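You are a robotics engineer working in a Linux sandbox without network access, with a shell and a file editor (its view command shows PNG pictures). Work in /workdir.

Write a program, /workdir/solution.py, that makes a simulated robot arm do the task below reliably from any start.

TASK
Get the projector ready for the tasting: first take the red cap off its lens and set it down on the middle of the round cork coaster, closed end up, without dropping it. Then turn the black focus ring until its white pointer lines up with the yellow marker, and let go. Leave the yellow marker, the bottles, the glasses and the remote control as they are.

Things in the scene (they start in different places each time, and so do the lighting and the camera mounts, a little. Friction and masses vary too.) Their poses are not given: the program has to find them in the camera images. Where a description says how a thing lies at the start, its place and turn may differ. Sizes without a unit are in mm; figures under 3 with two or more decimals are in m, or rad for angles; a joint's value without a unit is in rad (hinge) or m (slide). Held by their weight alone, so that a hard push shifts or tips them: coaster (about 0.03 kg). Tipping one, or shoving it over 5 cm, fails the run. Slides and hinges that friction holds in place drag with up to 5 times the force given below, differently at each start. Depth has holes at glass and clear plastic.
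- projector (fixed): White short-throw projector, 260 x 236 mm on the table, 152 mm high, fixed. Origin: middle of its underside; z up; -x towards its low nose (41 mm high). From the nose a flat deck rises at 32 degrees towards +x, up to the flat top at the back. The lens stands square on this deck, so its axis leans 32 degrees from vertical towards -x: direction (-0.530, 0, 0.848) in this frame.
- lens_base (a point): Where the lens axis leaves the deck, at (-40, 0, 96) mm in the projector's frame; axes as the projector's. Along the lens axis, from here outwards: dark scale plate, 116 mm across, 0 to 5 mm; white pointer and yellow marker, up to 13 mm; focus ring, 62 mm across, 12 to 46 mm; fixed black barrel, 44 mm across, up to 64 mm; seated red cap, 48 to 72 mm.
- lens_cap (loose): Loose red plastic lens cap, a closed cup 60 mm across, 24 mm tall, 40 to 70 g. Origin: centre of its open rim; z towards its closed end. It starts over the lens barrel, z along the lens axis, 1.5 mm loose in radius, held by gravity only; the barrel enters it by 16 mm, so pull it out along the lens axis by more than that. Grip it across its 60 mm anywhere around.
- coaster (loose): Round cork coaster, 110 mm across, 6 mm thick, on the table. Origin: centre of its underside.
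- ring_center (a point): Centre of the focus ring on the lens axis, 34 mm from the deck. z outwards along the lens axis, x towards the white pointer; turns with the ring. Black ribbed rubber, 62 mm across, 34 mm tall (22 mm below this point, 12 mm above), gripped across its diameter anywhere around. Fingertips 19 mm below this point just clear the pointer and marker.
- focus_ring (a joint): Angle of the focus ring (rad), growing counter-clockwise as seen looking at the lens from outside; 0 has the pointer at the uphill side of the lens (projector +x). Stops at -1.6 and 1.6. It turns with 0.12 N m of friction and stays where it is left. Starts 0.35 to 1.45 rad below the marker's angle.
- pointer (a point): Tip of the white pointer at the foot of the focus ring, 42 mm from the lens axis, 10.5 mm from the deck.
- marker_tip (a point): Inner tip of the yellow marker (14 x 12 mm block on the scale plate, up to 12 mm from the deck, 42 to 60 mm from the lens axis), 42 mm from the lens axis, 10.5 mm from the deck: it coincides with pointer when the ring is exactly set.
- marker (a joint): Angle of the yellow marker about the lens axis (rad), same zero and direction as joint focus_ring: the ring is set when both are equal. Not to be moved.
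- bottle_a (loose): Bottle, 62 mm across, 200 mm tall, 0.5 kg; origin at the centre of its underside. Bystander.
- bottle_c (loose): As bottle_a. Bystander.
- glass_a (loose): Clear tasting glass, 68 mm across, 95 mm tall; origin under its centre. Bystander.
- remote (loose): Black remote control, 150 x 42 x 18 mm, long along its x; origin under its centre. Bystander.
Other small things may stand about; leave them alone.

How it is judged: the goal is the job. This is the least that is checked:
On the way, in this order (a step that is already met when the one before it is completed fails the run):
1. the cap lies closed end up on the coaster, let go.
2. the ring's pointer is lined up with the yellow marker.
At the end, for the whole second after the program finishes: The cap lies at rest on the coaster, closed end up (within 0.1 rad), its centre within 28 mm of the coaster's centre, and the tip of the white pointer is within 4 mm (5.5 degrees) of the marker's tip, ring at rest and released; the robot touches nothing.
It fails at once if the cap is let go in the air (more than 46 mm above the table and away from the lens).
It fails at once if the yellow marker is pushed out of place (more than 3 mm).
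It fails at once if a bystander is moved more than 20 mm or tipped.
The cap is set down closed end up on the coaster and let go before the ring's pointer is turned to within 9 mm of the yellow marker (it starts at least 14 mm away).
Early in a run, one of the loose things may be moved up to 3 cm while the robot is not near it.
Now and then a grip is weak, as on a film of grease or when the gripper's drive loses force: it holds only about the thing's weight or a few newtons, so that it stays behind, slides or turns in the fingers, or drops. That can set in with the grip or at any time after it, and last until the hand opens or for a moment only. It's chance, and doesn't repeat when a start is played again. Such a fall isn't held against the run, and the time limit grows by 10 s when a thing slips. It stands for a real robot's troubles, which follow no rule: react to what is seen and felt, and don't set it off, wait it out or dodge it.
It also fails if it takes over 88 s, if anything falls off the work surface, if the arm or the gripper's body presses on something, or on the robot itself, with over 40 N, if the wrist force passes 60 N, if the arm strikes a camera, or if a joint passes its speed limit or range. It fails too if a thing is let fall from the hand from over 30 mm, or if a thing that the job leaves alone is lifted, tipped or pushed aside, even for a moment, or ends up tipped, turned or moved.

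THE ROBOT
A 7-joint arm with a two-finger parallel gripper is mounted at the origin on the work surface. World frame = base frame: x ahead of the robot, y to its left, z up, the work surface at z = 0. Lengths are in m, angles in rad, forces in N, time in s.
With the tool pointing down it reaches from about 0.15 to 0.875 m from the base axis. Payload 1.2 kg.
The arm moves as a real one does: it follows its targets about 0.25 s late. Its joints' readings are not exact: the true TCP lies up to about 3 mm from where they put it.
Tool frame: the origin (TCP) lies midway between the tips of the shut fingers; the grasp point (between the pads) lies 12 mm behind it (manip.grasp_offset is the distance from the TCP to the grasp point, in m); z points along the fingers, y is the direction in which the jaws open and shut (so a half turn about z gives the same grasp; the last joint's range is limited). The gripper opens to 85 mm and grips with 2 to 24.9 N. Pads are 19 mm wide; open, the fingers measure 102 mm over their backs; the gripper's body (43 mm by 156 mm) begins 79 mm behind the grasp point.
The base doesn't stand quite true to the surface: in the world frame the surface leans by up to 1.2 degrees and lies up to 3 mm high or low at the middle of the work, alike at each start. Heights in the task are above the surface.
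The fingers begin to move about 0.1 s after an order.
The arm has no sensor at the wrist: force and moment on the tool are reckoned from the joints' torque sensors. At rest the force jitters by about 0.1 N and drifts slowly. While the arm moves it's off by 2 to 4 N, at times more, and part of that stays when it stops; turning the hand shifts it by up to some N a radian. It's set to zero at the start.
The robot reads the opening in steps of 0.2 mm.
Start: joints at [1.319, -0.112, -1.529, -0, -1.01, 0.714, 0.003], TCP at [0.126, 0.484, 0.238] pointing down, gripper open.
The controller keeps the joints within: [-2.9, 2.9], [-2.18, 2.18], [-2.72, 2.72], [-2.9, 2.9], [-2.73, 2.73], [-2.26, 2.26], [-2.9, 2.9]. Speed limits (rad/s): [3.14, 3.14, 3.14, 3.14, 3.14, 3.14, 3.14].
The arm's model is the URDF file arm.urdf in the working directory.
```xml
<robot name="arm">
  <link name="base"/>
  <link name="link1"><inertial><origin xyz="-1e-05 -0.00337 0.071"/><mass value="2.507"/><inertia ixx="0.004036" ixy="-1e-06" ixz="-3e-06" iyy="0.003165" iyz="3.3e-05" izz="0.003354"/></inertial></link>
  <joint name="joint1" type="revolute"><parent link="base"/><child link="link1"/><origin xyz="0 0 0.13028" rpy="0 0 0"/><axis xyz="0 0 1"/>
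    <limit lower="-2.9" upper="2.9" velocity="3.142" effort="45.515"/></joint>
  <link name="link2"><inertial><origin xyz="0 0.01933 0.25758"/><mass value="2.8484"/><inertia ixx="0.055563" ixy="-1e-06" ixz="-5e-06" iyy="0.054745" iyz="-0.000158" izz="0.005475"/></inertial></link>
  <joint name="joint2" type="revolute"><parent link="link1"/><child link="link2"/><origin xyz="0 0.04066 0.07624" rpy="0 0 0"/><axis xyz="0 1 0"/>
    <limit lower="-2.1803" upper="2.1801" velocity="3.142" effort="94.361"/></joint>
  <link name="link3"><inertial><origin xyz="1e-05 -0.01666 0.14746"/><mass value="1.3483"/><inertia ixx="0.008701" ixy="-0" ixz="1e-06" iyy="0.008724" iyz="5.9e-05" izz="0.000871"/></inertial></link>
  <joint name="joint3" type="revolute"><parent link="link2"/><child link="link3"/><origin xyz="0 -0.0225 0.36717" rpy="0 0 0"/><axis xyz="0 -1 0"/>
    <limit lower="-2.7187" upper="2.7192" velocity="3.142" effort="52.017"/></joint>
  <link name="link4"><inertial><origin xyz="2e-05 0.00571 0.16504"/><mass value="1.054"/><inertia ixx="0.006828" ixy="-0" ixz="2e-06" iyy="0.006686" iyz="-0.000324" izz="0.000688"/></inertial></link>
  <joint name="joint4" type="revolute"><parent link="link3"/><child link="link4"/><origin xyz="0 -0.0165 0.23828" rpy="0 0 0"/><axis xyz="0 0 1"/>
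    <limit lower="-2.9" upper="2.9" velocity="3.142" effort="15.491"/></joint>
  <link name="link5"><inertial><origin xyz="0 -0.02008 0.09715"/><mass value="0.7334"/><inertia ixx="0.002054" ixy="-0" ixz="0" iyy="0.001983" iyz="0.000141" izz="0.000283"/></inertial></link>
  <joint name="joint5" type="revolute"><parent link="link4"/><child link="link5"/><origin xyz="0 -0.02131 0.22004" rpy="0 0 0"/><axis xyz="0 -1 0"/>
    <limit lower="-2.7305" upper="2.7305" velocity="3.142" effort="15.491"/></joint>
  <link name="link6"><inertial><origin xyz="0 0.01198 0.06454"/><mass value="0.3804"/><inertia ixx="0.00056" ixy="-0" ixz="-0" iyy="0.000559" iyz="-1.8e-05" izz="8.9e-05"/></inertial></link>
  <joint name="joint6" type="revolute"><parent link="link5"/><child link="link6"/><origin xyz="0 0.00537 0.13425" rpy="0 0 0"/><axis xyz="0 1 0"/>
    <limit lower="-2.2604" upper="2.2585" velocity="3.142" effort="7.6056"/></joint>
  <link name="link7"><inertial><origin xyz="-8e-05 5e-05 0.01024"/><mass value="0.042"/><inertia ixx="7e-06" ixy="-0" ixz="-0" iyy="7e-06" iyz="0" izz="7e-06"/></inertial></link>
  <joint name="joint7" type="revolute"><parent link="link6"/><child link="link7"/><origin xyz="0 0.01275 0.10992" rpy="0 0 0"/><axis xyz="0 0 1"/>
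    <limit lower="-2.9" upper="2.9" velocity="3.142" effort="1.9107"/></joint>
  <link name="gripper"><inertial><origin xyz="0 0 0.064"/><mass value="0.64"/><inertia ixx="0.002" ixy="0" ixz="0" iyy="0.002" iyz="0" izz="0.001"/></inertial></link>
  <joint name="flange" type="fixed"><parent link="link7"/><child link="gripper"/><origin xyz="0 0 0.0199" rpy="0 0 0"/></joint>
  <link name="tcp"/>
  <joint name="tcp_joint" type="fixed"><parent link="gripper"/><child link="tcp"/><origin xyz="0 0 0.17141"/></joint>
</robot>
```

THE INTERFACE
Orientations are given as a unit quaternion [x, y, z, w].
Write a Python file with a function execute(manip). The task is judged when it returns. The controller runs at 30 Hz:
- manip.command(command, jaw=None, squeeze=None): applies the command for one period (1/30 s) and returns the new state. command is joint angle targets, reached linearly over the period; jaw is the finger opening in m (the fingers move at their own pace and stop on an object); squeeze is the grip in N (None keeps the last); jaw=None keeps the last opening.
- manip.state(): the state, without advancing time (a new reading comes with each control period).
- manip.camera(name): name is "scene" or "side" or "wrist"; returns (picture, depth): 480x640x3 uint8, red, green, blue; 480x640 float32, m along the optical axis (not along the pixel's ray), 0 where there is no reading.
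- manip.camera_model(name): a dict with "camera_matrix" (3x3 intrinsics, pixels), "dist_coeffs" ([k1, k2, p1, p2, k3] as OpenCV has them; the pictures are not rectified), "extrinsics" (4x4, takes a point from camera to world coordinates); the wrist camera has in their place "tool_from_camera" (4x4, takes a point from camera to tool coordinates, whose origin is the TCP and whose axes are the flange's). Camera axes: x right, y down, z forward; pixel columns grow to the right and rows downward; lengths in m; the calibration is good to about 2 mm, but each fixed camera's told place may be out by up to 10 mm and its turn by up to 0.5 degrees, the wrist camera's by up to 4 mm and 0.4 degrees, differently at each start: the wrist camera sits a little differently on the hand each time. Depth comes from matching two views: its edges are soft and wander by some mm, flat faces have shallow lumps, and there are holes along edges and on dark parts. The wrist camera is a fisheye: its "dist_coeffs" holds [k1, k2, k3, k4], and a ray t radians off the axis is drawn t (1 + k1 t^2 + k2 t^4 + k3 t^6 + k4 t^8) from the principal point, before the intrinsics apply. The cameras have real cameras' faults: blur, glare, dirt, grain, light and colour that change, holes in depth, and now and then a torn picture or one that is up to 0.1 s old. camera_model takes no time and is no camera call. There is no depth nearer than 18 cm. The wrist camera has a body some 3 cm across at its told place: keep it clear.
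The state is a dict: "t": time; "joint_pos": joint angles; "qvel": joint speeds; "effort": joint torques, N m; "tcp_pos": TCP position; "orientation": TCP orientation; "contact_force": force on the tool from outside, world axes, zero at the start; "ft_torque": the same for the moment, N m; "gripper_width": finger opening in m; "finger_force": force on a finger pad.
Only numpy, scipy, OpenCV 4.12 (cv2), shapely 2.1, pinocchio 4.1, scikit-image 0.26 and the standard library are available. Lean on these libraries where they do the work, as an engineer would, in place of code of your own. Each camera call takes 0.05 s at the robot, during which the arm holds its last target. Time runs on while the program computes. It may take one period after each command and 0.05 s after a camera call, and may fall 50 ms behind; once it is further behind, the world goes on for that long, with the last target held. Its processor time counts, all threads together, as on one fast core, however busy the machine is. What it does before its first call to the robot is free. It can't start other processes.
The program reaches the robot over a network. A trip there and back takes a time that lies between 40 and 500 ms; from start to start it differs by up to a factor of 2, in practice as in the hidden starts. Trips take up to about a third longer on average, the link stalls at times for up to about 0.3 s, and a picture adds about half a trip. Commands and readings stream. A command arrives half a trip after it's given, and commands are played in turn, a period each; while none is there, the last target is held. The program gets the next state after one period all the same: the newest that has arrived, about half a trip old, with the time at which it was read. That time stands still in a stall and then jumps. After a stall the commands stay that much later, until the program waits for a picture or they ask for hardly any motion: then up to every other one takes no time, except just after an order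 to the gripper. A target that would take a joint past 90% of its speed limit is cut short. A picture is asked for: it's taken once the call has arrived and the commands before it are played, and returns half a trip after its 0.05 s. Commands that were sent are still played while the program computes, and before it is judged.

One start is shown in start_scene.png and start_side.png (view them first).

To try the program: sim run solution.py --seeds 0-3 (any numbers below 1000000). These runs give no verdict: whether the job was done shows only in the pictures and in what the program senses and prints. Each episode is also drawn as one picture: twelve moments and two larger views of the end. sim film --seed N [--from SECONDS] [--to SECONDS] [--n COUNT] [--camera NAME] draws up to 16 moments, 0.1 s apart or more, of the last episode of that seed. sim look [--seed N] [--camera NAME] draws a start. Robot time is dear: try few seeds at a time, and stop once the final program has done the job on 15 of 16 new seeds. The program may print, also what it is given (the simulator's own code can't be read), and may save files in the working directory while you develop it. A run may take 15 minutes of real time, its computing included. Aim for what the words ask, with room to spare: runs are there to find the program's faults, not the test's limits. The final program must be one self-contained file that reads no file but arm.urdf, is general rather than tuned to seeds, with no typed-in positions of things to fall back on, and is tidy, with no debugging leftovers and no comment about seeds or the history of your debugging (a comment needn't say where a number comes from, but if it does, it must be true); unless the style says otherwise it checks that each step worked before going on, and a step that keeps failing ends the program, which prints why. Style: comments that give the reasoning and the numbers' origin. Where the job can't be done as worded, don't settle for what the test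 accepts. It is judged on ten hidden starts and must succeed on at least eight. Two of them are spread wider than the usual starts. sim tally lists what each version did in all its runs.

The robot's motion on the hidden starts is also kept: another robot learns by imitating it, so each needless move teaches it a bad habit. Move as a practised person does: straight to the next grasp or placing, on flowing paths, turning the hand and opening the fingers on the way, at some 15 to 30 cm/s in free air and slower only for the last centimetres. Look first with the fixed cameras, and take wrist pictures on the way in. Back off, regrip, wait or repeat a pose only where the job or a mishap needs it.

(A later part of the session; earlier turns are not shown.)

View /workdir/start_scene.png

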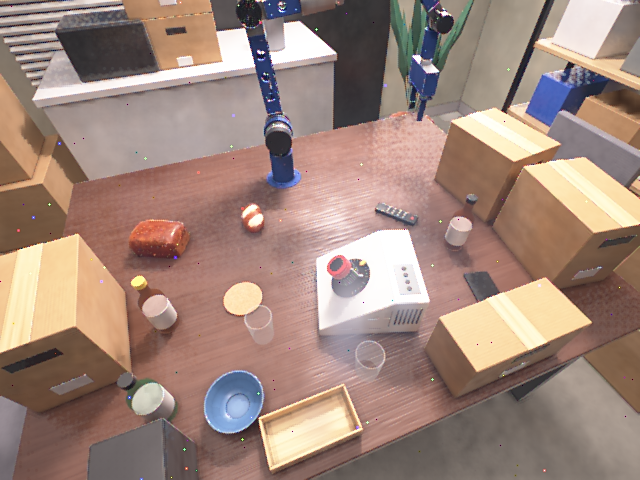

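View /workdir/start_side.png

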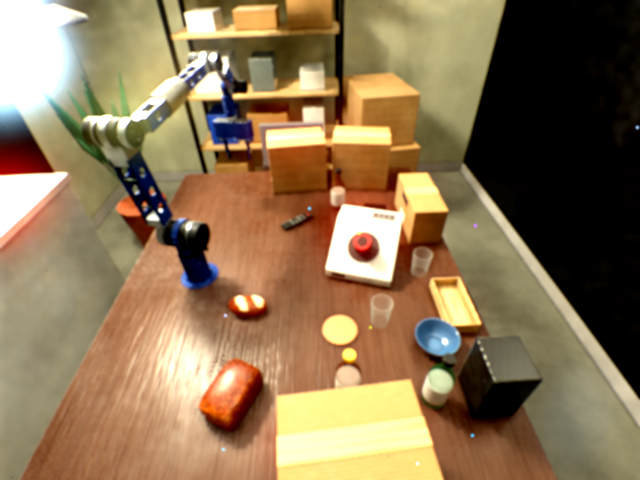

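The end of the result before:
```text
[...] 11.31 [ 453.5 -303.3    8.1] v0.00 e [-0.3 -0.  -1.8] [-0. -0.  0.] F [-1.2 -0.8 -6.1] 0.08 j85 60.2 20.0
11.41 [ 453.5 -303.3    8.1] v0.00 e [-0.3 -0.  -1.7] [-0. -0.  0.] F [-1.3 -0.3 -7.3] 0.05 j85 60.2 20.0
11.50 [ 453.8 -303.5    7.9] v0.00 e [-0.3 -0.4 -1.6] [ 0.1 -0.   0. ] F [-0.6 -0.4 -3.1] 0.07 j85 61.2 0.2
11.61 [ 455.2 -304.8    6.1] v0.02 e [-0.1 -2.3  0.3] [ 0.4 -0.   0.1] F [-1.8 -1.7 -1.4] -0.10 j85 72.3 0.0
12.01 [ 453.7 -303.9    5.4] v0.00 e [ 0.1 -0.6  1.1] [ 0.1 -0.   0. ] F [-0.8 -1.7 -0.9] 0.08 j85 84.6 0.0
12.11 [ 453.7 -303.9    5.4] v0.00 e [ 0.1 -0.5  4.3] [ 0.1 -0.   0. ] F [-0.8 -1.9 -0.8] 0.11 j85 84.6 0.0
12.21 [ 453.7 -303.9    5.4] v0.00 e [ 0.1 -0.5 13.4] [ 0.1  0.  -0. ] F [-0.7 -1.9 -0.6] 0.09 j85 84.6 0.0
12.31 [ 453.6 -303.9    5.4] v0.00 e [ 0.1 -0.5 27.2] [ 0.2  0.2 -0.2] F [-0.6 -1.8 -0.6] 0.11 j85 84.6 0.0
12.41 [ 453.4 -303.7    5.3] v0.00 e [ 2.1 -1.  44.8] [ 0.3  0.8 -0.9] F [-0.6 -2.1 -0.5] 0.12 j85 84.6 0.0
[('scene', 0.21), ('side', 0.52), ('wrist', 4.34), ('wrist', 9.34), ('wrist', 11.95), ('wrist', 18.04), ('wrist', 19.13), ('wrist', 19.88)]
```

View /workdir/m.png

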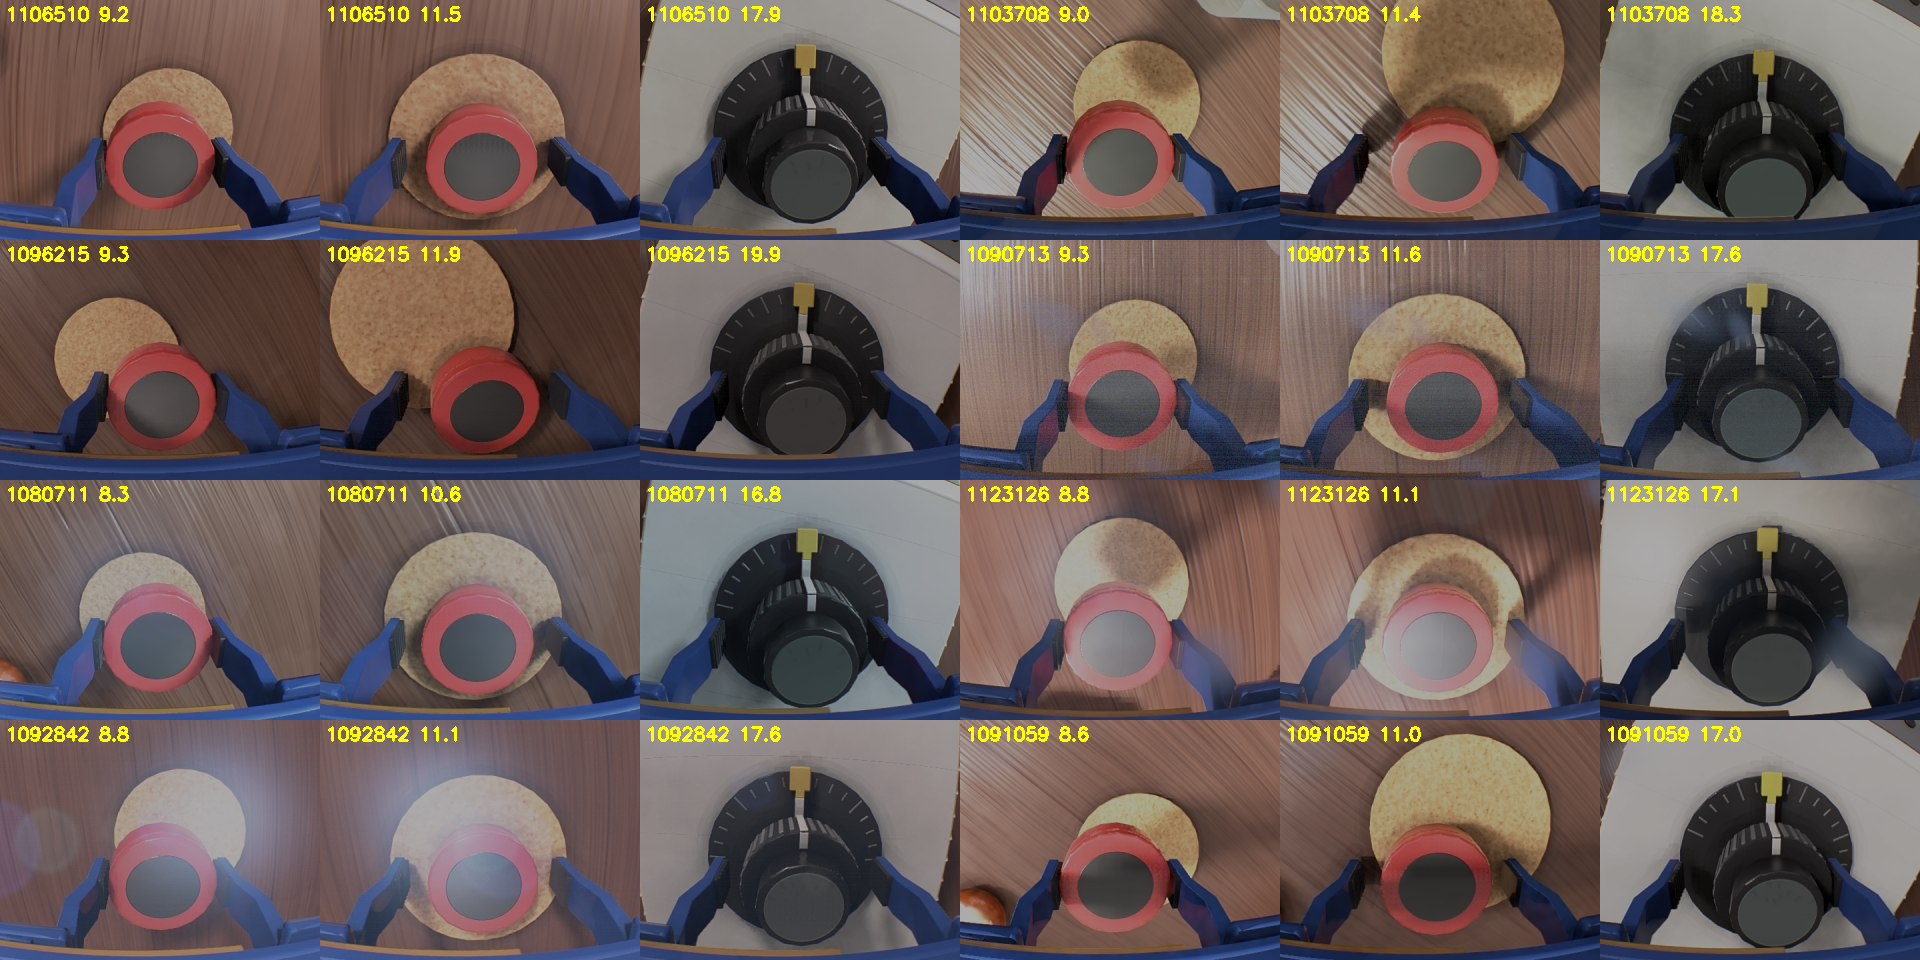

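```bash
cd /workdir; cat > edit1.py <<'E'
s=open('solution.py').read()
def rep(a,b):
    global s
    assert s.count(a)==1,(s.count(a),a); s=s.replace(a,b)
def between(a,b,new):
    global s
    i=s.index(a); j=s.index(b,i); s=s[:i]+new+s[j:]
rep('import cv2\n','from collections import namedtuple\n\nimport cv2\n')
between('# The hand as boxes','MARGIN =','''# The hand as boxes (low corner, high corner) in the tool frame: open fingers, the gripper's
# body, the wrist camera, the wrist; and the same with the cap in it.
HAND = np.array([[[-0.012, -0.052, -0.091], [0.012, 0.052, 0.000]],
                 [[-0.022, -0.078, -0.190], [0.022, 0.078, -0.080]],
                 [[-0.085, -0.010, -0.170], [-0.020, 0.030, -0.130]],
                 [[-0.045, -0.045, -0.400], [0.045, 0.045, -0.190]]])
LADEN = np.vstack([HAND, [[[-0.030, -0.030, -0.030], [0.030, 0.030, 0.015]]]])
''')
rep('''

class Stuck(''','''
Cap = namedtuple("Cap", "centre axis")  # middle of the cap; direction of its closed end


class Stuck(''')
rep('''def fit_plane(''','''def swing(source, target):
    """The least rotation that takes one direction to another."""
    normal = np.cross(source, target) + 1e-12
    return spin(unit(normal), np.arctan2(np.linalg.norm(normal), source @ target))


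def fit_plane(''')
between('def clearance(','# ---------------------------------------------------------------- seeing','''def circle(centre, axis, radius):
    return polar_grid(centre, frame(axis, np.array([0.6, 0.7, 0.1])), np.array([radius]),
                      np.linspace(0, 2 * np.pi, 24, endpoint=False))[0]


def box_distance(excess):
    """Signed distance to a box, from how far a point lies beyond it along each axis."""
    return np.linalg.norm(np.maximum(excess, 0), axis=-1) + np.minimum(excess.max(-1), 0)


def hand_distance(points, position, rotation, boxes=HAND):
    local = (points - position) @ rotation
    return box_distance(np.maximum(boxes[:, None, 0] - local, local - boxes[:, None, 1])).min(0)


def clearance(points, position, rotation, boxes=HAND):
    """Least distance from the hand at this pose to any of the points, up to 6 cm."""
    local = (points - position) @ rotation
    near = (np.abs(local[:, :2]).max(1) < 0.145) & (local[:, 2] < 0.075)
    return hand_distance(points[near], position, rotation, boxes).min(initial=0.06)


def cup_distance(points, cap):
    """Signed distance from points to the cap's surface."""
    along = (points - cap.centre) @ cap.axis
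    radius = np.linalg.norm(points - cap.centre - along[:, None] * cap.axis, axis=1)
    solid = box_distance(np.column_stack([radius - CAP_RADIUS, np.abs(along) - CAP_HEIGHT / 2]))
    hollow = box_distance(np.column_stack([radius - CAP_BORE, along + CAP_HEIGHT / 2 - CAP_HOLLOW]))
    return np.maximum(solid, -hollow)


''')
rep('''    def sample(self, grid, image=None):
        """The picture (or another image of this camera's) as seen at a grid of world points."""
        local = (grid - self''','''    def pixels(self, points):
        local = (points - self''')
between('        pixels = (xy * gain','def rim_score','''        return (xy * gain * np.diag(self.matrix)[:2] + self.matrix[:2, 2]).astype(np.float32)

    def sample(self, grid, image=None):
        """The picture (or another image of this camera's) as seen at a grid of world points."""
        return cv2.remap(self.picture if image is None else image, self.pixels(grid), None,
                         cv2.INTER_LINEAR, borderMode=cv2.BORDER_REPLICATE)

    def beside(self, cap):
        """Mask of the picture without the cap and 4 mm around it."""
        outline = np.vstack([circle(cap.centre + end * cap.axis, cap.axis, CAP_RADIUS + 0.004)
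                             for end in (-CAP_HEIGHT / 2, CAP_HEIGHT / 2)])
        hull = cv2.convexHull(self.pixels(outline).astype(np.int32))
        return cv2.fillConvexPoly(np.ones(self.depth.shape, np.float32), hull, 0)


''')
rep('def rim_score(image, radius, faint):','def rim_score(image, radius, faint, mask=1.0):')
rep('cv2.filter2D(part / strength,','cv2.filter2D(mask * part / strength,')
rep('radius, reach, pitch=0.001):','radius, reach, pitch=0.001, faint=0.03, mask=None):')
rep('rim_score(view.sample(grid), radius / pitch, 0.03)','rim_score(view.sample(grid), radius / pitch, faint, 1.0 if mask is None else view.sample(grid, mask))')
rep('''def find_table(''','''def shows_spot(view, face, axis):
    """Whether the cap's face here has the closed end's dark disc within a red ring."""
    inner, outer = (np.median(redness(view.sample(circle(face, axis, radius)[None])))
                    for radius in (0.010, 0.0255))
    return outer > 0.06 and inner < 0.6 * outer


def find_spot(view, cap, reach):
    """The cap, shifted sideways to where its dark disc is seen, and how clearly it is seen."""
    half = CAP_HEIGHT / 2 * cap.axis
    face, score = find_circle(view, cap.centre + half, frame(cap.axis, view.pose[:3, 0]), CAP_SPOT,
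                              reach, 0.0006, 0.012)
    return Cap(face - half, cap.axis), score * shows_spot(view, face, cap.axis)


def fit_cap(view, points, up):
    """Pose of a fallen cap from depth points on it; None if no cup of its size fits them."""
    points = points[::max(len(points) // 400, 1)]
    middle = np.median(points, 0)
    narrow = unit(np.cross(np.linalg.eigh(np.cov((points - np.outer(points @ up, up)).T))[1][:, 2], up))
    fits = []
    for axis in (up, -up, narrow, -narrow):
        axes = frame(axis, np.array([0.6, 0.7, 0.1]))

        def pose(x):  # the tilts are scaled to be about as large as the shifts
            return Cap(x[:3], unit(axes @ [x[3], x[4], CAP_RADIUS]))

        below = CAP_HEIGHT / 2 if abs(axis @ up) > 0.5 else 0.8 * CAP_RADIUS
        fit = least_squares(lambda x: cup_distance(points, pose(x)), [*(middle - below * up), 0, 0],
                            loss="cauchy", f_scale=0.0015, x_scale=0.005, diff_step=None, max_nfev=25)
        cap = pose(fit.x)
        # Depth alone hardly tells the two ends apart; the colour of the one in sight does.
        facing = unit(view.pose[:3, 3] - cap.centre) @ cap.axis
        face = cap.centre + np.sign(facing) * CAP_HEIGHT / 2 * cap.axis
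        wrong_end = abs(facing) > 0.4 and shows_spot(view, face, cap.axis) != (facing > 0)
        fits.append((fit.cost * (2 if wrong_end else 1), np.mean(np.abs(fit.fun) < 0.003), cap))
        print("   fit", round(fit.cost * 1e6), wrong_end, fits[-1][1:])
    _, share, cap = min(fits, key=lambda item: item[0])
    return cap if share > 0.55 else None


def find_table(''')
rep('''        return np.vstack([np.linspace(a, b, 8) for a, b in zip(joints, joints[1:])])''','''        return np.vstack([np.linspace(a, b, 8) for a, b in zip(joints, joints[1:])])

    def covers(self, points):
        """Which of these points seen by a fixed camera lie on the arm itself."""
        on_links = cKDTree(self.skeleton()).query(points, distance_upper_bound=0.1)[0] < 0.1
        position, rotation = self.measured()
        near = np.linalg.norm(points - position, axis=1) < 0.3
        on_links[near] |= hand_distance(points[near], position, rotation) < 0.025
        return on_links''')
rep('''        tip, _ = self.measured()
        joints = [placement.translation.copy() for placement in self.data.oMi] + [tip]
''','''        self.measured()
        joints = [placement.translation.copy() for placement in self.data.oMi]
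''')
rep('''    def wait(self, done''','''    def twist(self, axis, angle):
        """Turn the hand about a fixed part that it grips.

        Any sideways mismatch would wind up the arm's controller against the part and make the
        hand spring away on release, so the target follows the hand across the axis.
        """
        position, rotation = self.aimed()
        targets = self.plan(line(position, position, CLOSE), spin(axis, angle) @ rotation)
        if targets is None:
            return False
        shift = np.zeros(3)
        for target in [*targets, *[targets[-1]] * 6]:
            drawn = self.measured()[0] - position
            shift += 0.25 * (np.clip(drawn - axis * (drawn @ axis), -0.007, 0.007) - shift)
            self.play(self.solve([(position + shift, self.forward(target)[1])], target))
        return True

    def wait(self, done''')
between('    def grip(self','        widths = []','''    def close(self, squeeze):
        self.jaw, self.squeeze = JAW_SHUT, squeeze
        self.step()

    def holds(self, width):
        """Wait for the closing fingers to stop; True if on something of this width."""
''')
between('    def release(self','# ---------------------------------------------------------------- the job','''    def release(self, opening=JAW_OPEN):
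        self.jaw = opening
        if not self.wait(lambda: self.state["gripper_width"] > min(opening - 0.002, 0.072), 2.5):
            raise Stuck("the fingers do not open")


''')
between('class Job:','def execute','''class Job:
    def __init__(self, manip):
        self.arm = Arm(manip)

    def run(self):
        self.survey()
        self.approach_lens()
        self.uncap()
        self.set_ring()

    # -- the map

    def look_around(self):
        self.views = [self.arm.look(name) for name in ("scene", "side")]
        self.clouds = [view.cloud(2) for view in self.views]

    def survey(self):
        """Table, lens, coaster and obstacles from the two fixed cameras."""
        for _ in range(4):
            self.look_around()
            self.tables = [find_table(cloud) for cloud in self.clouds]
            if None in self.tables:
                continue
            self.table = np.mean([table[0] for table in self.tables], 0)
            self.up = unit(sum(table[1] for table in self.tables))
            lenses = [find_lens(cloud, *table[:2]) for cloud, table in zip(self.clouds, self.tables)]
            lenses = [lens for lens in lenses if lens is not None]
            self.coaster = self.find_coaster(self.work_grid(COASTER_TOP, 0.004))
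            if lenses and self.coaster is not None:
                if np.linalg.norm(lenses[0][0] - lenses[-1][0]) > 0.04:
                    lenses = lenses[:1]  # they disagree: the scene camera is nearer and sharper
                self.base = np.mean([lens[0] for lens in lenses], 0)
                self.lens = frame(unit(sum(lens[1] for lens in lenses)), self.up)
                self.obstacles = self.find_obstacles()
                self.first_depths = [view.depth for view in self.views]
                return
        raise Stuck("the fixed cameras do not show the lens and the coaster")

    def resurvey(self):
        """A loose thing may have been moved by up to 3 cm since the start."""
        self.look_around()
        coaster = self.find_coaster(square_grid(self.coaster, self.level(), 0.12, 0.004))
        if coaster is not None:
            self.coaster = coaster
        self.obstacles = self.find_obstacles()

    def level(self):
        return frame(self.up, np.array([1.0, 0.0, 0.0]))

    def height(self, points):
        return (points - self.table) @ self.up

    def work_grid(self, height, pitch):
        """A level grid over all that the arm can reach ahead of it."""
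        centre = np.array([0.45, 0.0, 0.0])
        return square_grid(centre + self.up * (height - self.height(centre)), self.level(), 0.55, pitch)

    def find_coaster(self, grid):
        """The best circle of the coaster's size that lies flat on the table in both pictures."""
        pitch = np.linalg.norm(grid[0, 1] - grid[0, 0])
        scores = []
        for view, cloud, (origin, normal, _) in zip(self.views, self.clouds, self.tables):
            own = grid + normal * (COASTER_TOP - (grid - origin) @ normal)[..., None]
            raised = (np.abs((cloud - origin) @ normal) > 0.016).astype(np.float32)
            raised = view.sample(own, cv2.resize(raised, view.depth.shape[::-1]))
            flat = cv2.blur(raised, (20, 20)) < 0.3
            scores.append(rim_score(view.sample(own), COASTER_RADIUS / pitch, 0.025) * flat)
        # The two cameras may put it up to 2 cm apart.
        total = sum(cv2.GaussianBlur(ndimage.maximum_filter(score, 5), (0, 0), 1) for score in scores)
        best = np.unravel_index(total.argmax(), total.shape)
        print("fixed coaster", total[best], grid[best])
        return grid[best] if total[best] > 0.8 else None

    def find_obstacles(self):
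        """Points on all that stands on the table, except the projector and the arm."""
        points = np.vstack([cloud.reshape(-1, 3) for cloud in self.clouds])
        height = self.height(points)
        points = [points[(height > 0.014) & (height < 0.45) & (np.abs(points[:, :2]).max(1) < 1.0)]]
        # Glass leaves holes in the depth: it stands where both cameras' holes cross.
        holes = [cv2.morphologyEx((view.depth == 0).astype(np.uint8), cv2.MORPH_OPEN, np.ones((5, 5)))
                 for view in self.views]
        for level in (0.03, 0.06, 0.09, 0.13, 0.17):
            grid = self.work_grid(level, 0.008)
            seen = [view.sample(grid, hole) > 0 for view, hole in zip(self.views, holes)]
            points.append(grid[seen[0] & seen[1]])
        points = np.vstack(points)
        cells = np.round(points / 0.012).astype(int) @ [1, 1000, 1000000]
        points = points[np.unique(cells, return_index=True)[1]]
        return points[~self.arm.covers(points) & ~self.over_projector(points, 0.02)]

    def over_projector(self, points, margin):
        """Within the 260 x 236 mm footprint, whose middle lies 40 mm behind the lens."""
        local = (points - self.base) @ frame(self.up, self.lens[:, 0])
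        return (np.abs(local[:, 0] - 0.040) < 0.130 + margin) & (np.abs(local[:, 1]) < 0.118 + margin)

    def scenery(self):
        """The obstacles, and the projector's deck, top and lens as the task describes them."""
        x, y = np.meshgrid(np.linspace(-0.090, 0.170, 21), np.linspace(-0.118, 0.118, 19))
        z = np.minimum(x * np.tan(DECK_TILT), 0.152 - LENS_HEIGHT)
        top = self.base + np.dstack([x, y, z]).reshape(-1, 3) @ frame(self.up, self.lens[:, 0]).T
        lens = [circle(self.on_axis(h), self.lens[:, 2], r) for h, r in ((0.046, 0.031), (0.064, 0.022))]
        return np.vstack([self.obstacles, top, *lens])

    # -- free moves

    def route(self, position, rotation, leave, arrive, boxes=HAND):
        """Targets for the flattest arc to a pose that keeps clear of everything, or None.

        `leave` and `arrive` are the straight, slower stretches at its two ends, as offsets
        from those ends. The hand turns only between them.
        """
        start, facing = self.arm.aimed()
        first, last = start + leave, position + arrive
        turn = pin.log3(rotation @ facing.T)
        points = self.scenery()
        ends = clearance(points, first, facing, boxes), clearance(points, last, rotation, boxes)
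        options = []
        for bow in (0.0, 0.03, 0.06, 0.10, 0.15, 0.22):
            handle = 0.15 * np.linalg.norm(last - first) + bow
            arc = curve(first, unit(leave) * handle, last, unit(arrive) * handle)
            along = np.cumsum(np.linalg.norm(np.diff(arc[:, :3], axis=0), axis=1) + 1e-9)
            # Near its ends an arc cannot be asked to be clearer than they are.
            spare = min(clearance(points, arc[i, :3], pin.exp3(turn * along[i] / along[-1]) @ facing, boxes)
                        - min(MARGIN, ends[0] + 0.1 * along[i], ends[1] + 0.1 * (along[-1] - along[i]))
                        for i in range(8, 116, 6))
            options.append((spare, arc, along[-1]))
            if spare > -0.003:
                break
        spare, arc, length = max(options, key=lambda option: option[0])
        print("route", len(options), round(spare, 4), np.array(ends))
        if spare < -0.015:
            return None
        before, after = np.linalg.norm(leave), np.linalg.norm(arrive)
        path = np.vstack([line(start, first, CLOSE), arc, line(last, position, CLOSE)])
        total = before + length + after
        return self.arm.plan(path, rotation, (before / total, 1 - after / total))

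    def travel(self, poses, leave, arrive, purpose, boxes=HAND, alarm=None):
        """Go to the first of the poses that can be reached, backing out by `leave` along the
        fingers (or by that vector) and coming in along them over the last `arrive`."""
        if np.isscalar(leave):
            leave = -leave * self.arm.aimed()[1][:, 2]
        for position, rotation in poses:
            if self.arm.reaches([(position, rotation)]):
                targets = self.route(position, rotation, leave, -arrive * rotation[:, 2], boxes)
                if targets is not None:
                    return self.arm.play(targets, alarm)
        raise Stuck("there is no clear way to " + purpose)

    def ranked(self, choices, room):
        """Choices (each a list of poses to be visited), the roomiest with the least turning first.

        Clearance beyond `room` earns nothing; below it, 1 cm is worth turning by 1 rad.
        """
        points, facing = self.scenery(), self.arm.aimed()[1]
        scored = []
        for poses in choices:
            free = min(clearance(points, *pose) for pose in poses)
            if free > 0.002:
                scored.append((0.01 * np.linalg.norm(pin.log3(poses[0][1] @ facing.T)) - min(free, room), poses))
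        return (poses for _, poses in sorted(scored, key=lambda item: item[0]) if self.arm.reaches(poses))

    def yaws(self, axis, rotation):
        return [spin(axis, angle) @ rotation for angle in np.radians(np.arange(-180, 180, 15))]

    # -- the lens

    def on_axis(self, height):
        return self.base + height * self.lens[:, 2]

    def lens_poses(self, height, azimuth, turn=0.0):
        """Hand poses on the lens axis that leave the last joint room for `turn` and a correction.

        The first choice has the wrist camera (tool -x) on the side at dial angle `azimuth`.
        """
        axis = self.lens[:, 2]
        for offset in (0, -0.25, 0.25, -0.5, 0.5, -0.8, 0.8, -1.1, 1.1):
            rotation = frame(-axis, -spin(axis, azimuth + offset) @ self.lens[:, 0])
            if self.arm.reaches([(self.on_axis(RING_GRIP), spin(axis, angle) @ rotation)
                                 for angle in (0, turn + 0.15)]):
                yield self.on_axis(height), rotation

    def approach_lens(self):
        """Stop 43 mm above the cap, refine the lens's pose and read the dial."""
        self.travel(self.lens_poses(0.115, 0.0), 0.002, 0.005, "the lens")
        for _ in range(4):
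            self.arm.settle()
            view = self.arm.look("wrist")
            points = view.cloud(4).reshape(-1, 3)
            radius = np.linalg.norm(np.cross(points - self.base, self.lens[:, 2]), axis=1)
            plane = fit_plane(points[(radius > 0.07) & (radius < 0.105)], self.base, self.lens[:, 2],
                              (0.02, 0.006, 0.003))
            if plane is None or plane[1] @ self.lens[:, 2] < np.cos(0.08):
                continue
            origin, axis, _ = plane
            axes = frame(axis, self.up)
            guess = self.base + axis * (PLATE_TOP - (self.base - origin) @ axis)
            centre, score = find_circle(view, guess, axes, PLATE_RADIUS, 0.03)
            dial = read_dial(view, centre - PLATE_TOP * axis, axes)
            print("lens", score, dial, (centre - guess) @ axes * 1e3)
            if score > 0.4 and dial is not None:
                self.base, self.lens = centre - PLATE_TOP * axis, axes
                self.pointer, self.marker = dial
                return view
        raise Stuck("the wrist camera does not show the lens's scale")

    # -- the cap

    def uncap(self):
        """Bring the cap to the coaster, from the lens or from wherever a slip has left it."""
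        cap = self.seated_cap()
        for attempt in range(6):
            if self.pick(cap, attempt == 0) and self.deliver(cap):
                return
            print("The cap is not on the coaster yet: looking for it.")
            cap = self.find_cap()
            if self.is_served(cap):
                return
        raise Stuck("the cap keeps getting away")

    def seated_cap(self):
        return Cap(self.on_axis(CAP_SEAT + CAP_HEIGHT / 2), self.lens[:, 2])

    def is_served(self, cap):
        offset = cap.centre - self.coaster
        return cap.axis @ self.up > np.cos(0.12) and np.linalg.norm(np.cross(offset, self.up)) < 0.015

    def grasps(self, cap):
        """Hand poses that grip the cap across its diameter.

        An upright cap is taken along its axis. Any other is taken with the hand leaning 45
        degrees, so that leaning 45 degrees the other way gives it a quarter turn towards upright.
        """
        if cap.axis @ self.up > 0.6:
            tip = cap.centre + (CAP_GRIP - CAP_HEIGHT / 2) * cap.axis
            return [(tip, turned) for turned in self.yaws(cap.axis, frame(-cap.axis, self.arm.aimed()[1][:, 0]))]
        # A leaning finger's corner reaches 15 mm below the pads' middle, so that is kept 7 mm
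        # from the cap's middle, away from the end that is, or will be, on the table.
        if cap.axis @ self.up < -0.6:
            pads = cap.centre - 0.007 * cap.axis
            square = frame(cap.axis, self.arm.aimed()[1][:, 0])
            rotations = [turned @ spin(np.eye(3)[1], lean) for turned in self.yaws(cap.axis, square)
                         for lean in (-np.pi / 4, np.pi / 4)]
        else:
            pads = cap.centre + 0.007 * cap.axis
            ahead = -unit(cap.axis + frame(cap.axis, self.up)[:, 0])
            rotations = [frame(ahead, side * self.up) for side in (1, -1)]
        return [(pads + self.arm.manip.grasp_offset * rotation[:, 2], rotation) for rotation in rotations]

    def pick(self, cap, first_time):
        arm = self.arm
        if np.allclose(cap.centre, self.seated_cap().centre):  # the hand waits right above it
            arm.straight(self.on_axis(CAP_SEAT + CAP_GRIP), frame(-cap.axis, arm.aimed()[1][:, 0]), CLOSE)
        else:
            choices = self.ranked([[pose] for pose in self.grasps(cap)], MARGIN)
            self.travel((poses[0] for poses in choices), 0.002, 0.055, "the cap")
        arm.settle(0.08)
        arm.close(CAP_SQUEEZE)
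        if first_time:
            self.resurvey()  # while the fingers close
        return arm.holds(2 * CAP_RADIUS)

    def cap_lost(self):
        return self.arm.state["gripper_width"] < JAW_SHUT + 0.005

    def deliver(self, cap):
        """Carry the gripped cap to the coaster and let go; True if it is then seen to lie right."""
        arm = self.arm
        position, rotation = arm.aimed()
        held = Cap((cap.centre - position) @ rotation * [1, 0, 1], cap.axis @ rotation)  # fingers centre it
        square, upside_down = held.axis[2] < -0.95, held.axis[2] > 0
        if upside_down:  # a first quarter turn stands it on its edge
            rotation, rest = self.lean_over(swing(cap.axis, -self.up) @ rotation), CAP_RADIUS
        else:
            rotation, rest = swing(cap.axis, self.up) @ rotation, CAP_HEIGHT / 2

        def landing(turned):
            return self.coaster + rest * self.up - turned @ held.centre, turned

        choices = [[landing(turned)] + [landing(self.lean_over(turned))] * int(upside_down)
                   for turned in self.yaws(self.up, rotation)]
        hovers = ((poses[0][0] + 0.06 * self.up, poses[0][1]) for poses in self.ranked(choices, MARGIN + 0.015))
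        # 40 mm straight out along the axis is well over the 16 mm that the barrel enters the cap.
        if not self.travel(hovers, 0.04 * (cap.axis if square else self.up), 0.003, "the coaster",
                           LADEN, self.cap_lost):
            return False
        arm.settle()
        if square:
            held = self.look_before_landing(held)
        if self.cap_lost() or not self.touch_down(*landing(arm.aimed()[1])):
            return False
        if upside_down:
            return self.regrip_on_edge(self.in_world(held))
        arm.release()
        return self.check_served(self.in_world(held))

    def in_world(self, held):
        position, rotation = self.arm.measured()
        return Cap(position + rotation @ held.centre, rotation @ held.axis)

    def lean_over(self, rotation):
        """The hand leaning the other way, by a quarter turn about the jaws' direction."""
        return min((spin(rotation[:, 1], angle) @ rotation for angle in (np.pi / 2, -np.pi / 2)),
                   key=lambda turned: turned[:, 2] @ self.up)

    def look_before_landing(self, held):
        """Refine the coaster's place; return where the cap sits in the hand, as it may have slid."""
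        arm = self.arm
        for attempt in range(4):
            if attempt == 2:  # the cap may be hiding the coaster: move it out of the line of sight
                position, rotation = arm.aimed()
                arm.straight(position + 0.035 * rotation[:, 0] + 0.04 * self.up, rotation, CLOSE)
                arm.settle()
            view = arm.look("wrist")
            if self.cap_lost():
                return held
            cap = self.in_world(held)
            spots = [find_spot(view, Cap(cap.centre - slid * cap.axis, cap.axis), 0.014)
                     for slid in np.arange(-0.004, 0.017, 0.004)]
            seen, score = max(spots, key=lambda spot: spot[1])
            print("held", np.array([s[1] for s in spots]), (seen.centre - cap.centre) @ arm.measured()[1] * 1e3)
            if score > 0.4:
                cap = seen
            if self.measure_table(view, self.coaster) and self.measure_coaster(view, cap):
                position, rotation = arm.measured()
                return Cap((cap.centre - position) @ rotation, held.axis)
        raise Stuck("the wrist camera does not show the coaster")

    def measure_table(self, view, around):
        """Take the table's height from the wrist camera, whose errors are the hand's own."""
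        points = view.cloud(4).reshape(-1, 3)
        near = np.linalg.norm(np.cross(points - around, self.up), axis=1) < 0.22
        bare = np.linalg.norm(np.cross(points - self.coaster, self.up), axis=1) > COASTER_RADIUS + 0.035
        below = around - self.height(around) * self.up
        plane = fit_plane(points[near & bare], below, self.up, (0.015, 0.005, 0.003))
        if plane is None or plane[1] @ self.up < np.cos(0.05):
            return False
        self.table = below - self.up * ((below - plane[0]) @ plane[1])
        self.coaster = self.coaster + self.up * (COASTER_TOP - self.height(self.coaster))
        return True

    def measure_coaster(self, view, cap):
        # Seen from the wrist the held cap looks as large as the coaster, so it is masked out.
        centre, score = find_circle(view, self.coaster, self.level(), COASTER_RADIUS, 0.045, 0.0015,
                                    mask=view.beside(cap))
        print("coaster", score, (centre - self.coaster) * 1e3)
        if score > 0.22:
            self.coaster = centre
        return score > 0.22

    def touch_down(self, position, rotation):
        """Lower the cap until the coaster is felt; False if the cap is lost first."""
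        arm = self.arm
        unloaded = arm.state["contact_force"] @ self.up

        def pressed(force):
            return arm.state["contact_force"] @ self.up - unloaded > force

        start, above = arm.aimed()[0], position + 0.012 * self.up
        path = np.vstack([curve(start, 0.3 * (above - start), above, 0.02 * self.up),
                          line(above, position - 0.002 * self.up, GENTLE)])
        path[:, 3] = np.minimum(path[:, 3], CLOSE)
        # In motion the force reading is off by up to 4 N; nearly at rest, by much less.
        arm.play(arm.plan(path, rotation), lambda: pressed(8.0) or self.cap_lost())
        # A slippery cap gives way without a push: 8 mm down, the fingertips feel the coaster.
        for deeper in (0.005, 0.008, None):
            if arm.wait(lambda: self.cap_lost() or pressed(2.5) and np.abs(arm.state["qvel"]).max() < 0.05, 0.8):
                break
            if deeper:
                arm.straight(position - deeper * self.up, rotation, GENTLE)
        print("touch", deeper, (arm.measured()[0] - position) * 1e3, arm.state["contact_force"] @ self.up - unloaded)
        arm.play(arm.solve([(arm.measured()[0], rotation)], arm.target))  # stop pressing
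        return not self.cap_lost()

    def regrip_on_edge(self, cap):
        """Swing the hand over the standing cap, the loose fingers keeping it from rolling."""
        arm = self.arm
        arm.release(2 * CAP_RADIUS + 0.010)
        rotation = self.lean_over(arm.aimed()[1])
        pads = cap.centre + 0.007 * cap.axis
        arm.straight(pads + arm.manip.grasp_offset * rotation[:, 2], rotation, GENTLE)
        arm.settle(0.08)
        arm.close(CAP_SQUEEZE)
        return arm.holds(2 * CAP_RADIUS) and self.deliver(cap)

    def check_served(self, expected):
        for _ in range(2):
            view = self.arm.look("wrist")
            lying = expected.centre + self.up * (COASTER_TOP + CAP_HEIGHT / 2 - self.height(expected.centre))
            cap, score = find_spot(view, Cap(lying, self.up), 0.02)
            print("placed", score, (cap.centre - self.coaster) * 1e3)
            if score > 0.3 and self.measure_coaster(view, cap):
                return self.is_served(cap)
        return False

    # -- after a slip

    def find_cap(self):
        """Find the cap again; the open hand ends above it."""
        arm = self.arm
        arm.release()
        for attempt in range(3):
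            position, rotation = arm.aimed()
            if self.height(position) < 0.11 or attempt:  # clear the fixed cameras' view of the table
                lift = max(0.12 - self.height(position), 0.07 if attempt else 0.0)
                clear = position - 0.04 * rotation[:, 2]
                arm.play(arm.plan(np.vstack([line(position, clear, CLOSE),
                                             line(clear, clear + lift * self.up, CRUISE)]), rotation))
            arm.settle()
            guess = self.spot_fallen_cap()
            print("guess", guess)
            cap = self.inspect_lens() if guess is None else self.inspect_fallen(guess)
            print("cap", cap)
            if cap is not None:
                return cap
        raise Stuck("the cap is nowhere to be seen")

    def spot_fallen_cap(self):
        """The reddest thing of about the cap's size that was not there at the start, or None."""
        self.look_around()
        found = []
        for view, cloud, before in zip(self.views, self.clouds, self.first_depths):
            height = self.height(cloud)
            new = ((before - view.depth)[::2, ::2] > 0.012) & (height > 0.008) & (height < 0.2)
            new &= np.linalg.norm(cloud[..., :2], axis=-1) < 0.9
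            new[new] = ~self.arm.covers(cloud[new])
            new = cv2.morphologyEx(new.astype(np.uint8), cv2.MORPH_OPEN, np.ones((2, 2)), anchor=(1, 1))
            count, labels = cv2.connectedComponents(new & np.isfinite(height))
            red = redness(view.picture[::2, ::2])
            for label in range(1, count):
                blob = labels == label
                area = np.sum((2 * view.depth[::2, ::2][blob] / view.matrix[0, 0]) ** 2)
                colour = np.percentile(red[blob], 70)
                if area > 0.0003: print("  blob", area, colour, np.median(cloud[blob], 0))
                # The cap shows between 14 and 32 square cm, less if partly hidden.
                if 0.0005 < area < 0.006 and colour > 0.15:
                    found.append((colour * min(area, 0.0015), np.median(cloud[blob], 0)))
        return max(found, key=lambda item: item[0])[1] if found else None

    def inspect_lens(self):
        """The cap if it has stayed on the lens, seated or askew."""
        view = self.approach_lens()
        seated = self.seated_cap()
        cap, score = find_spot(view, seated, 0.012)
        if score > 0.4 and np.linalg.norm(cap.centre - seated.centre) < 0.005:
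            return seated
        return self.fit_near(view, seated.centre)

    def inspect_fallen(self, guess):
        """The cap's pose from 10 cm above it, and from one side too if it stands on its edge."""
        arm = self.arm
        upright = swing(arm.aimed()[1][:, 2], -self.up) @ arm.aimed()[1]
        choices = [[(guess + 0.10 * self.up, turned)] for turned in self.yaws(self.up, upright)]
        self.travel((poses[0] for poses in self.ranked(choices, MARGIN)), 0.002, 0.005, "the fallen cap")
        arm.settle()
        view = arm.look("wrist")
        self.measure_table(view, guess)
        cap = self.fit_near(view, guess)
        if cap is not None and abs(cap.axis @ self.up) <= 0.6:
            grasps = self.grasps(cap) + self.grasps(Cap(cap.centre, -cap.axis))
            choices = [[(position - 0.10 * rotation[:, 2], rotation)] for position, rotation in grasps]
            self.travel((poses[0] for poses in self.ranked(choices, MARGIN)), 0.002, 0.005, "the fallen cap")
            arm.settle()
            cap = self.fit_near(arm.look("wrist"), cap.centre)
        elif cap is not None and np.linalg.norm(cap.centre - self.coaster) < 0.06:
            self.measure_coaster(view, cap)
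        return cap

    def fit_near(self, view, guess):
        """Fit the cap to whatever stands out near `guess` and is not known to be something else."""
        points = view.cloud(2).reshape(-1, 3)
        points = points[np.linalg.norm(points - guess, axis=1) < 0.06]
        rise = (points - self.base) @ self.lens[:, 2]
        radius = np.linalg.norm(np.cross(points - self.base, self.lens[:, 2]), axis=1)
        projector = self.over_projector(points, 0.004) & ((rise < 0.008) | (self.height(points) < 0.045))
        lens = (radius < 0.036) & (rise < CAP_SEAT + 0.002) | (radius < 0.064) & (rise < 0.015)
        points = points[(self.height(points) > 0.010) & ~projector & ~lens]
        points = points[cKDTree(self.obstacles).query(points)[0] > 0.008]
        return fit_cap(view, points, self.up) if len(points) > 150 else None

    # -- the ring

    def read_ring(self):
        """Update the pointer's angle; return how far it is from the marker, or None if hidden."""
        for _ in range(3):
            self.arm.settle()
            view = self.arm.look("wrist")
            centre, score = find_circle(view, self.on_axis(PLATE_TOP), self.lens, PLATE_RADIUS, 0.012)
            dial = read_dial(view, centre - PLATE_TOP * self.lens[:, 2], self.lens)
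            print("dial %.2f" % self.arm.state["t"], score, dial, (centre - self.base) @ self.lens * 1e3)
            if score > 0.3 and dial is not None and abs(dial[1] - self.marker) < 0.15:
                self.pointer, self.marker = dial
                return self.marker - self.pointer
        return None

    def turn_ring(self):
        """Turn the gripped ring to the marker; False if it slips in the fingers."""
        turn = self.marker - self.pointer
        for _ in range(3):
            if not self.arm.twist(self.lens[:, 2], turn):
                return False
            left = self.read_ring()
            if left is not None and abs(left) < DIAL_AIM:
                return True
            # The pads give by a few hundredths of a radian; more than that is a slip.
            if left is None or abs(left) > min(0.15, 0.8 * abs(turn)):
                return False
            turn = left
        return False

    def set_ring(self):
        arm = self.arm

        def poses():  # the camera above the pointer keeps it in sight through the whole turn
            return self.lens_poses(RING_GRIP, self.pointer, self.marker - self.pointer)

        # The last 65 mm are straight, starting 24 mm above the barrel.
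        self.travel(poses(), 0.035, 0.065, "the ring")
        arm.settle(0.08)
        for _ in range(5):
            arm.close(RING_SQUEEZE)
            aligned = arm.holds(RING_WIDTH) and self.turn_ring()
            arm.release()
            if aligned:
                arm.straight(self.on_axis(0.09), arm.aimed()[1], 1.5 * CLOSE)
                left = self.read_ring()
                if left is not None and abs(left) < DIAL_ACCEPT:
                    return
            print("The ring is not set yet: gripping it again.")
            pose = next(poses(), None)
            if pose is None:
                break
            arm.straight(*pose, CLOSE)
            self.read_ring()
        raise Stuck("the ring does not turn to the marker")


''')
rep('''    def plan(self, path''','''    def reaches(self, poses):
        """Whether the hand can pass through these poses in turn within the joints' ranges."""
        stops = [self.aimed(), *poses]
        steps = [(p + t * (p1 - p), pin.exp3(t * pin.log3(r1 @ r.T)) @ r)
                 for (p, r), (p1, r1) in zip(stops, stops[1:]) for t in np.linspace(0.125, 1, 8)]
        return self.solve(steps, self.target) is not None

    def plan(self, path''')
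rep('''DT = 1 / 30''','''# Pointer to marker, in rad: 1.3 mm and 2.1 mm at the tips, of the 4 mm allowed.
DIAL_AIM, DIAL_ACCEPT = 0.03, 0.05

DT = 1 / 30''')
rep('TIP_RADIUS = 0.042  # where their tips meet\n','')
rep(' diff_step=None,','')
rep('''        return bool(earlier) and opening < JAW_OPEN - 0.008 and''','''        return bool(earlier) and opening < width + 0.006 and''')
rep('''    return (pointer, marker) if''','''    print("   bars", whiteness, brightness)
    return (pointer, marker) if''')
open('solution.py','w').write(s)
E
cp solution.py sol_v1.py; python3 edit1.py; cat > off1.py <<'E'
import pickle,glob,os,numpy as np,time
from solution import *
np.set_printoptions(precision=3,suppress=True,legacy="1.25")
class Fake:
    grasp_offset=.0115
    def __init__(s,d): s.p=d['pics']; s.i=0; s.st=d['log'][0][2]
    def state(s): return s.st
    def camera(s,n):
        p=s.p[s.i]; assert p[0]==n; s.i+=1; s.st=p[4]; s.m=p[3]; return p[1],p[2]
    def camera_model(s,n): return s.m
    def command(s,q,j,sq): return s.st
if __name__=='__main__':
  for f in sorted(glob.glob('data/r_*'),key=os.path.getmtime):
    print(f); F=Fake(pickle.load(open(f,'rb'))); J=Job(F); t=time.time(); J.survey(); t1=time.time(); J.approach_lens(); print(t1-t,time.time()-t1,len(J.obstacles))
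    held=J.look_before_landing(Cap(np.array([0,0,-.006]),np.array([0,0,-1.])))
    F.p[F.i+1]=F.p[F.i]
    print(J.check_served(J.in_world(held)))
E
python3 off1.py
```

```text
data/r_1092043.pkl
fixed coaster 1.8712708 [ 0.478 -0.208  0.002]
route 1 0.0156 [0.038 0.056]
   bars 1.1136134 0.9129777
lens 0.8886514902114868 (-0.5376394431011028, 0.219218055541693) [ 5.056  5.799 -0.   ]
0.4281306266784668 0.095184326171875 13041
held [0.785 0.915 0.966 0.963 0.903 0.743] [2.452 2.407 4.   ]
coaster 0.5677162408828735 [15.713 -7.128 -0.301]
placed 0.9134398698806763 [-0.588  2.319 12.016]
coaster 0.7769139409065247 [-0.396 -0.392  0.007]
True
data/r_1088248.pkl
fixed coaster 1.6911008 [ 0.41  -0.188  0.011]
route 1 0.0076 [0.03  0.056]
   bars 0.95709705 0.7009883
lens 0.8350672721862793 (-0.7215992558603271, 0.5897516318287791) [-5.097 -0.942  0.   ]
0.3347134590148926 0.10618853569030762 13405
held [0.463 0.561 0.762 0.776 0.658 0.491] [ 5.068 -1.853  8.   ]
coaster 0.37941551208496094 [  5.211 -22.115  -0.241]
placed 0.5669652223587036 [ 2.301 -1.315 11.942]
coaster 0.5245167016983032 [ 0.883  0.104 -0.02 ]
True
data/r_1105958.pkl
fixed coaster 1.7872696 [ 0.406 -0.224  0.004]
route 1 0.0069 [0.03  0.056]
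   bars 0.9104829 0.7156253
lens 0.799111008644104 (-0.7127551621210556, 0.2915654157601212) [-10.022   4.835  -0.   ]
0.29906773567199707 0.11176156997680664 12993
held [0.714 0.912 0.972 0.979 0.936 0.809] [ 5.918 -1.224  8.   ]
coaster 0.527535080909729 [ 8.32  -3.118 -0.135]
placed 0.9179421663284302 [ 1.221 -3.268 11.963]
coaster 0.6167511343955994 [-0.196 -0.802 -0.002]
True
data/r_1106510.pkl
fixed coaster 1.8484758 [ 0.402 -0.216  0.003]
route 1 0.0051 [0.027 0.056]
   bars 1.1674728 1.0220239
lens 0.8423995971679688 (-0.5597271806472033, 0.2743453045053522) [5.117 6.176 0.   ]
0.3737328052520752 0.1018056869506836 12861
held [0.753 0.878 0.952 0.973 0.964 0.918] [ 5.417 -0.641  8.   ]
coaster 0.44771531224250793 [ 14.654 -11.285  -0.159]
placed 0.9140493869781494 [ 1.531 -2.129 11.99 ]
coaster 0.637675940990448 [ 0.136 -0.277 -0.001]
True
data/r_1103708.pkl
fixed coaster 1.7264206 [ 0.47  -0.208  0.007]
route 1 0.0088 [0.031 0.056]
   bars 1.2659636 1.2036507
lens 0.8937856554985046 (-0.5471777081070818, 0.30478933104621636) [ 0.163 -1.045  0.   ]
0.43908166885375977 0.12309575080871582 13578
held [0.737 0.856 0.945 0.969 0.951 0.884] [ 3.651 -0.613  8.   ]
coaster 0.453915536403656 [21.559 -9.249 -0.502]
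placed 0.0 [-19.989  21.969  12.508]
placed 0.0 [-19.989  21.969  12.508]
False
data/r_1090713.pkl
fixed coaster 1.7692231 [ 0.454 -0.284  0.008]
route 1 0.005 [0.026 0.056]
   bars 1.1465721 0.84342813
lens 0.8144880533218384 (-0.427453681591522, -0.005115181181228875) [-2.877  7.185  0.   ]
0.40920329093933105 0.1231238842010498 12823
held [0.582 0.814 0.93  0.947 0.892 0.743] [ 4.821 -1.877  8.   ]
coaster 0.46676570177078247 [17.724 -6.929 -0.229]
placed 0.85956209897995 [ 1.452 -1.496 11.982]
coaster 0.6788302063941956 [-0.035  0.141  0.001]
True
data/r_1096215.pkl
fixed coaster 1.7179406 [ 0.478 -0.264  0.01 ]
route 1 0.0086 [0.031 0.056]
   bars 1.06986 0.9930072
lens 0.8723775148391724 (-0.6386384868059033, 0.3024757778624312) [-0.791  8.006  0.   ]
0.4041717052459717 0.11939644813537598 13051
held [0.75  0.888 0.948 0.953 0.919 0.834] [ 5.409 -1.76   8.   ]
coaster 0.46538400650024414 [-28.143  13.164   0.514]
placed 0.0 [31.707 -2.133 11.44 ]
placed 0.0 [31.707 -2.133 11.44 ]
False
data/r_1080711.pkl
fixed coaster 1.9021511 [ 0.414 -0.164  0.011]
route 1 0.0095 [0.034 0.056]
   bars 1.0684667 0.942543
lens 0.819238007068634 (-0.6414495029730356, 0.18123579407208387) [-3.954  3.21  -0.   ]
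0.31053972244262695 0.07290863990783691 12827
held [0.832 0.931 0.978 0.982 0.952 0.846] [5.984 0.549 8.   ]
coaster 0.46287357807159424 [-15.454 -12.505   0.295]
placed 0.9197289943695068 [-1.356 -2.725 12.027]
coaster 0.6419933438301086 [-0.504  0.454  0.01 ]
True
data/r_1123126.pkl
fixed coaster 1.9052908 [ 0.314 -0.296  0.004]
route 1 0.0053 [0.026 0.056]
   bars 0.8838053 0.77511215
lens 0.8225604891777039 (-0.6539025605887486, 0.12211019821744712) [ 4.073 15.087  0.   ]
0.29310178756713867 0.0811460018157959 13394
held [0.603 0.674 0.839 0.89  0.842 0.698] [4.761 0.609 8.   ]
coaster 0.5445841550827026 [ 9.406  7.786 -0.198]
placed 0.5782064199447632 [-1.161 -0.444 12.023]
coaster 0.6237971782684326 [-0.056  0.679 -0.003]
True
data/r_1091059.pkl
fixed coaster 1.9287488 [ 0.378 -0.224  0.008]
route 1 0.0058 [0.027 0.056]
   bars 1.321661 1.142539
lens 0.8437161445617676 (-0.6263016249205464, 0.4049415694662108) [-14.812   4.77    0.   ]
0.30821824073791504 0.09130477905273438 13015
held [0.669 0.861 0.941 0.953 0.899 0.743] [5.938 1.848 8.   ]
coaster 0.4111716151237488 [  0.155 -28.084  -0.154]
placed 0.29932117462158203 [12.51  30.818 11.96 ]
placed 0.29932117462158203 [12.51  30.818 11.96 ]
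False
data/r_1092842.pkl
fixed coaster 1.9040606 [ 0.33  -0.284  0.003]
route 1 0.0108 [0.029 0.056]
   bars 0.91410255 0.7138052
lens 0.7915772199630737 (-0.7222672953862777, 0.0077491796844554855) [-4.935 -2.012 -0.   ]
0.2814018726348877 0.08667325973510742 13784
held [0.613 0.616 0.832 0.925 0.931 0.862] [ 8.86 -2.91 12.  ]
coaster 0.4832857549190521 [23.317 -0.078 -0.425]
placed 0.0 [-6.783  2.707 12.143]
placed 0.0 [-6.783  2.707 12.143]
False
```

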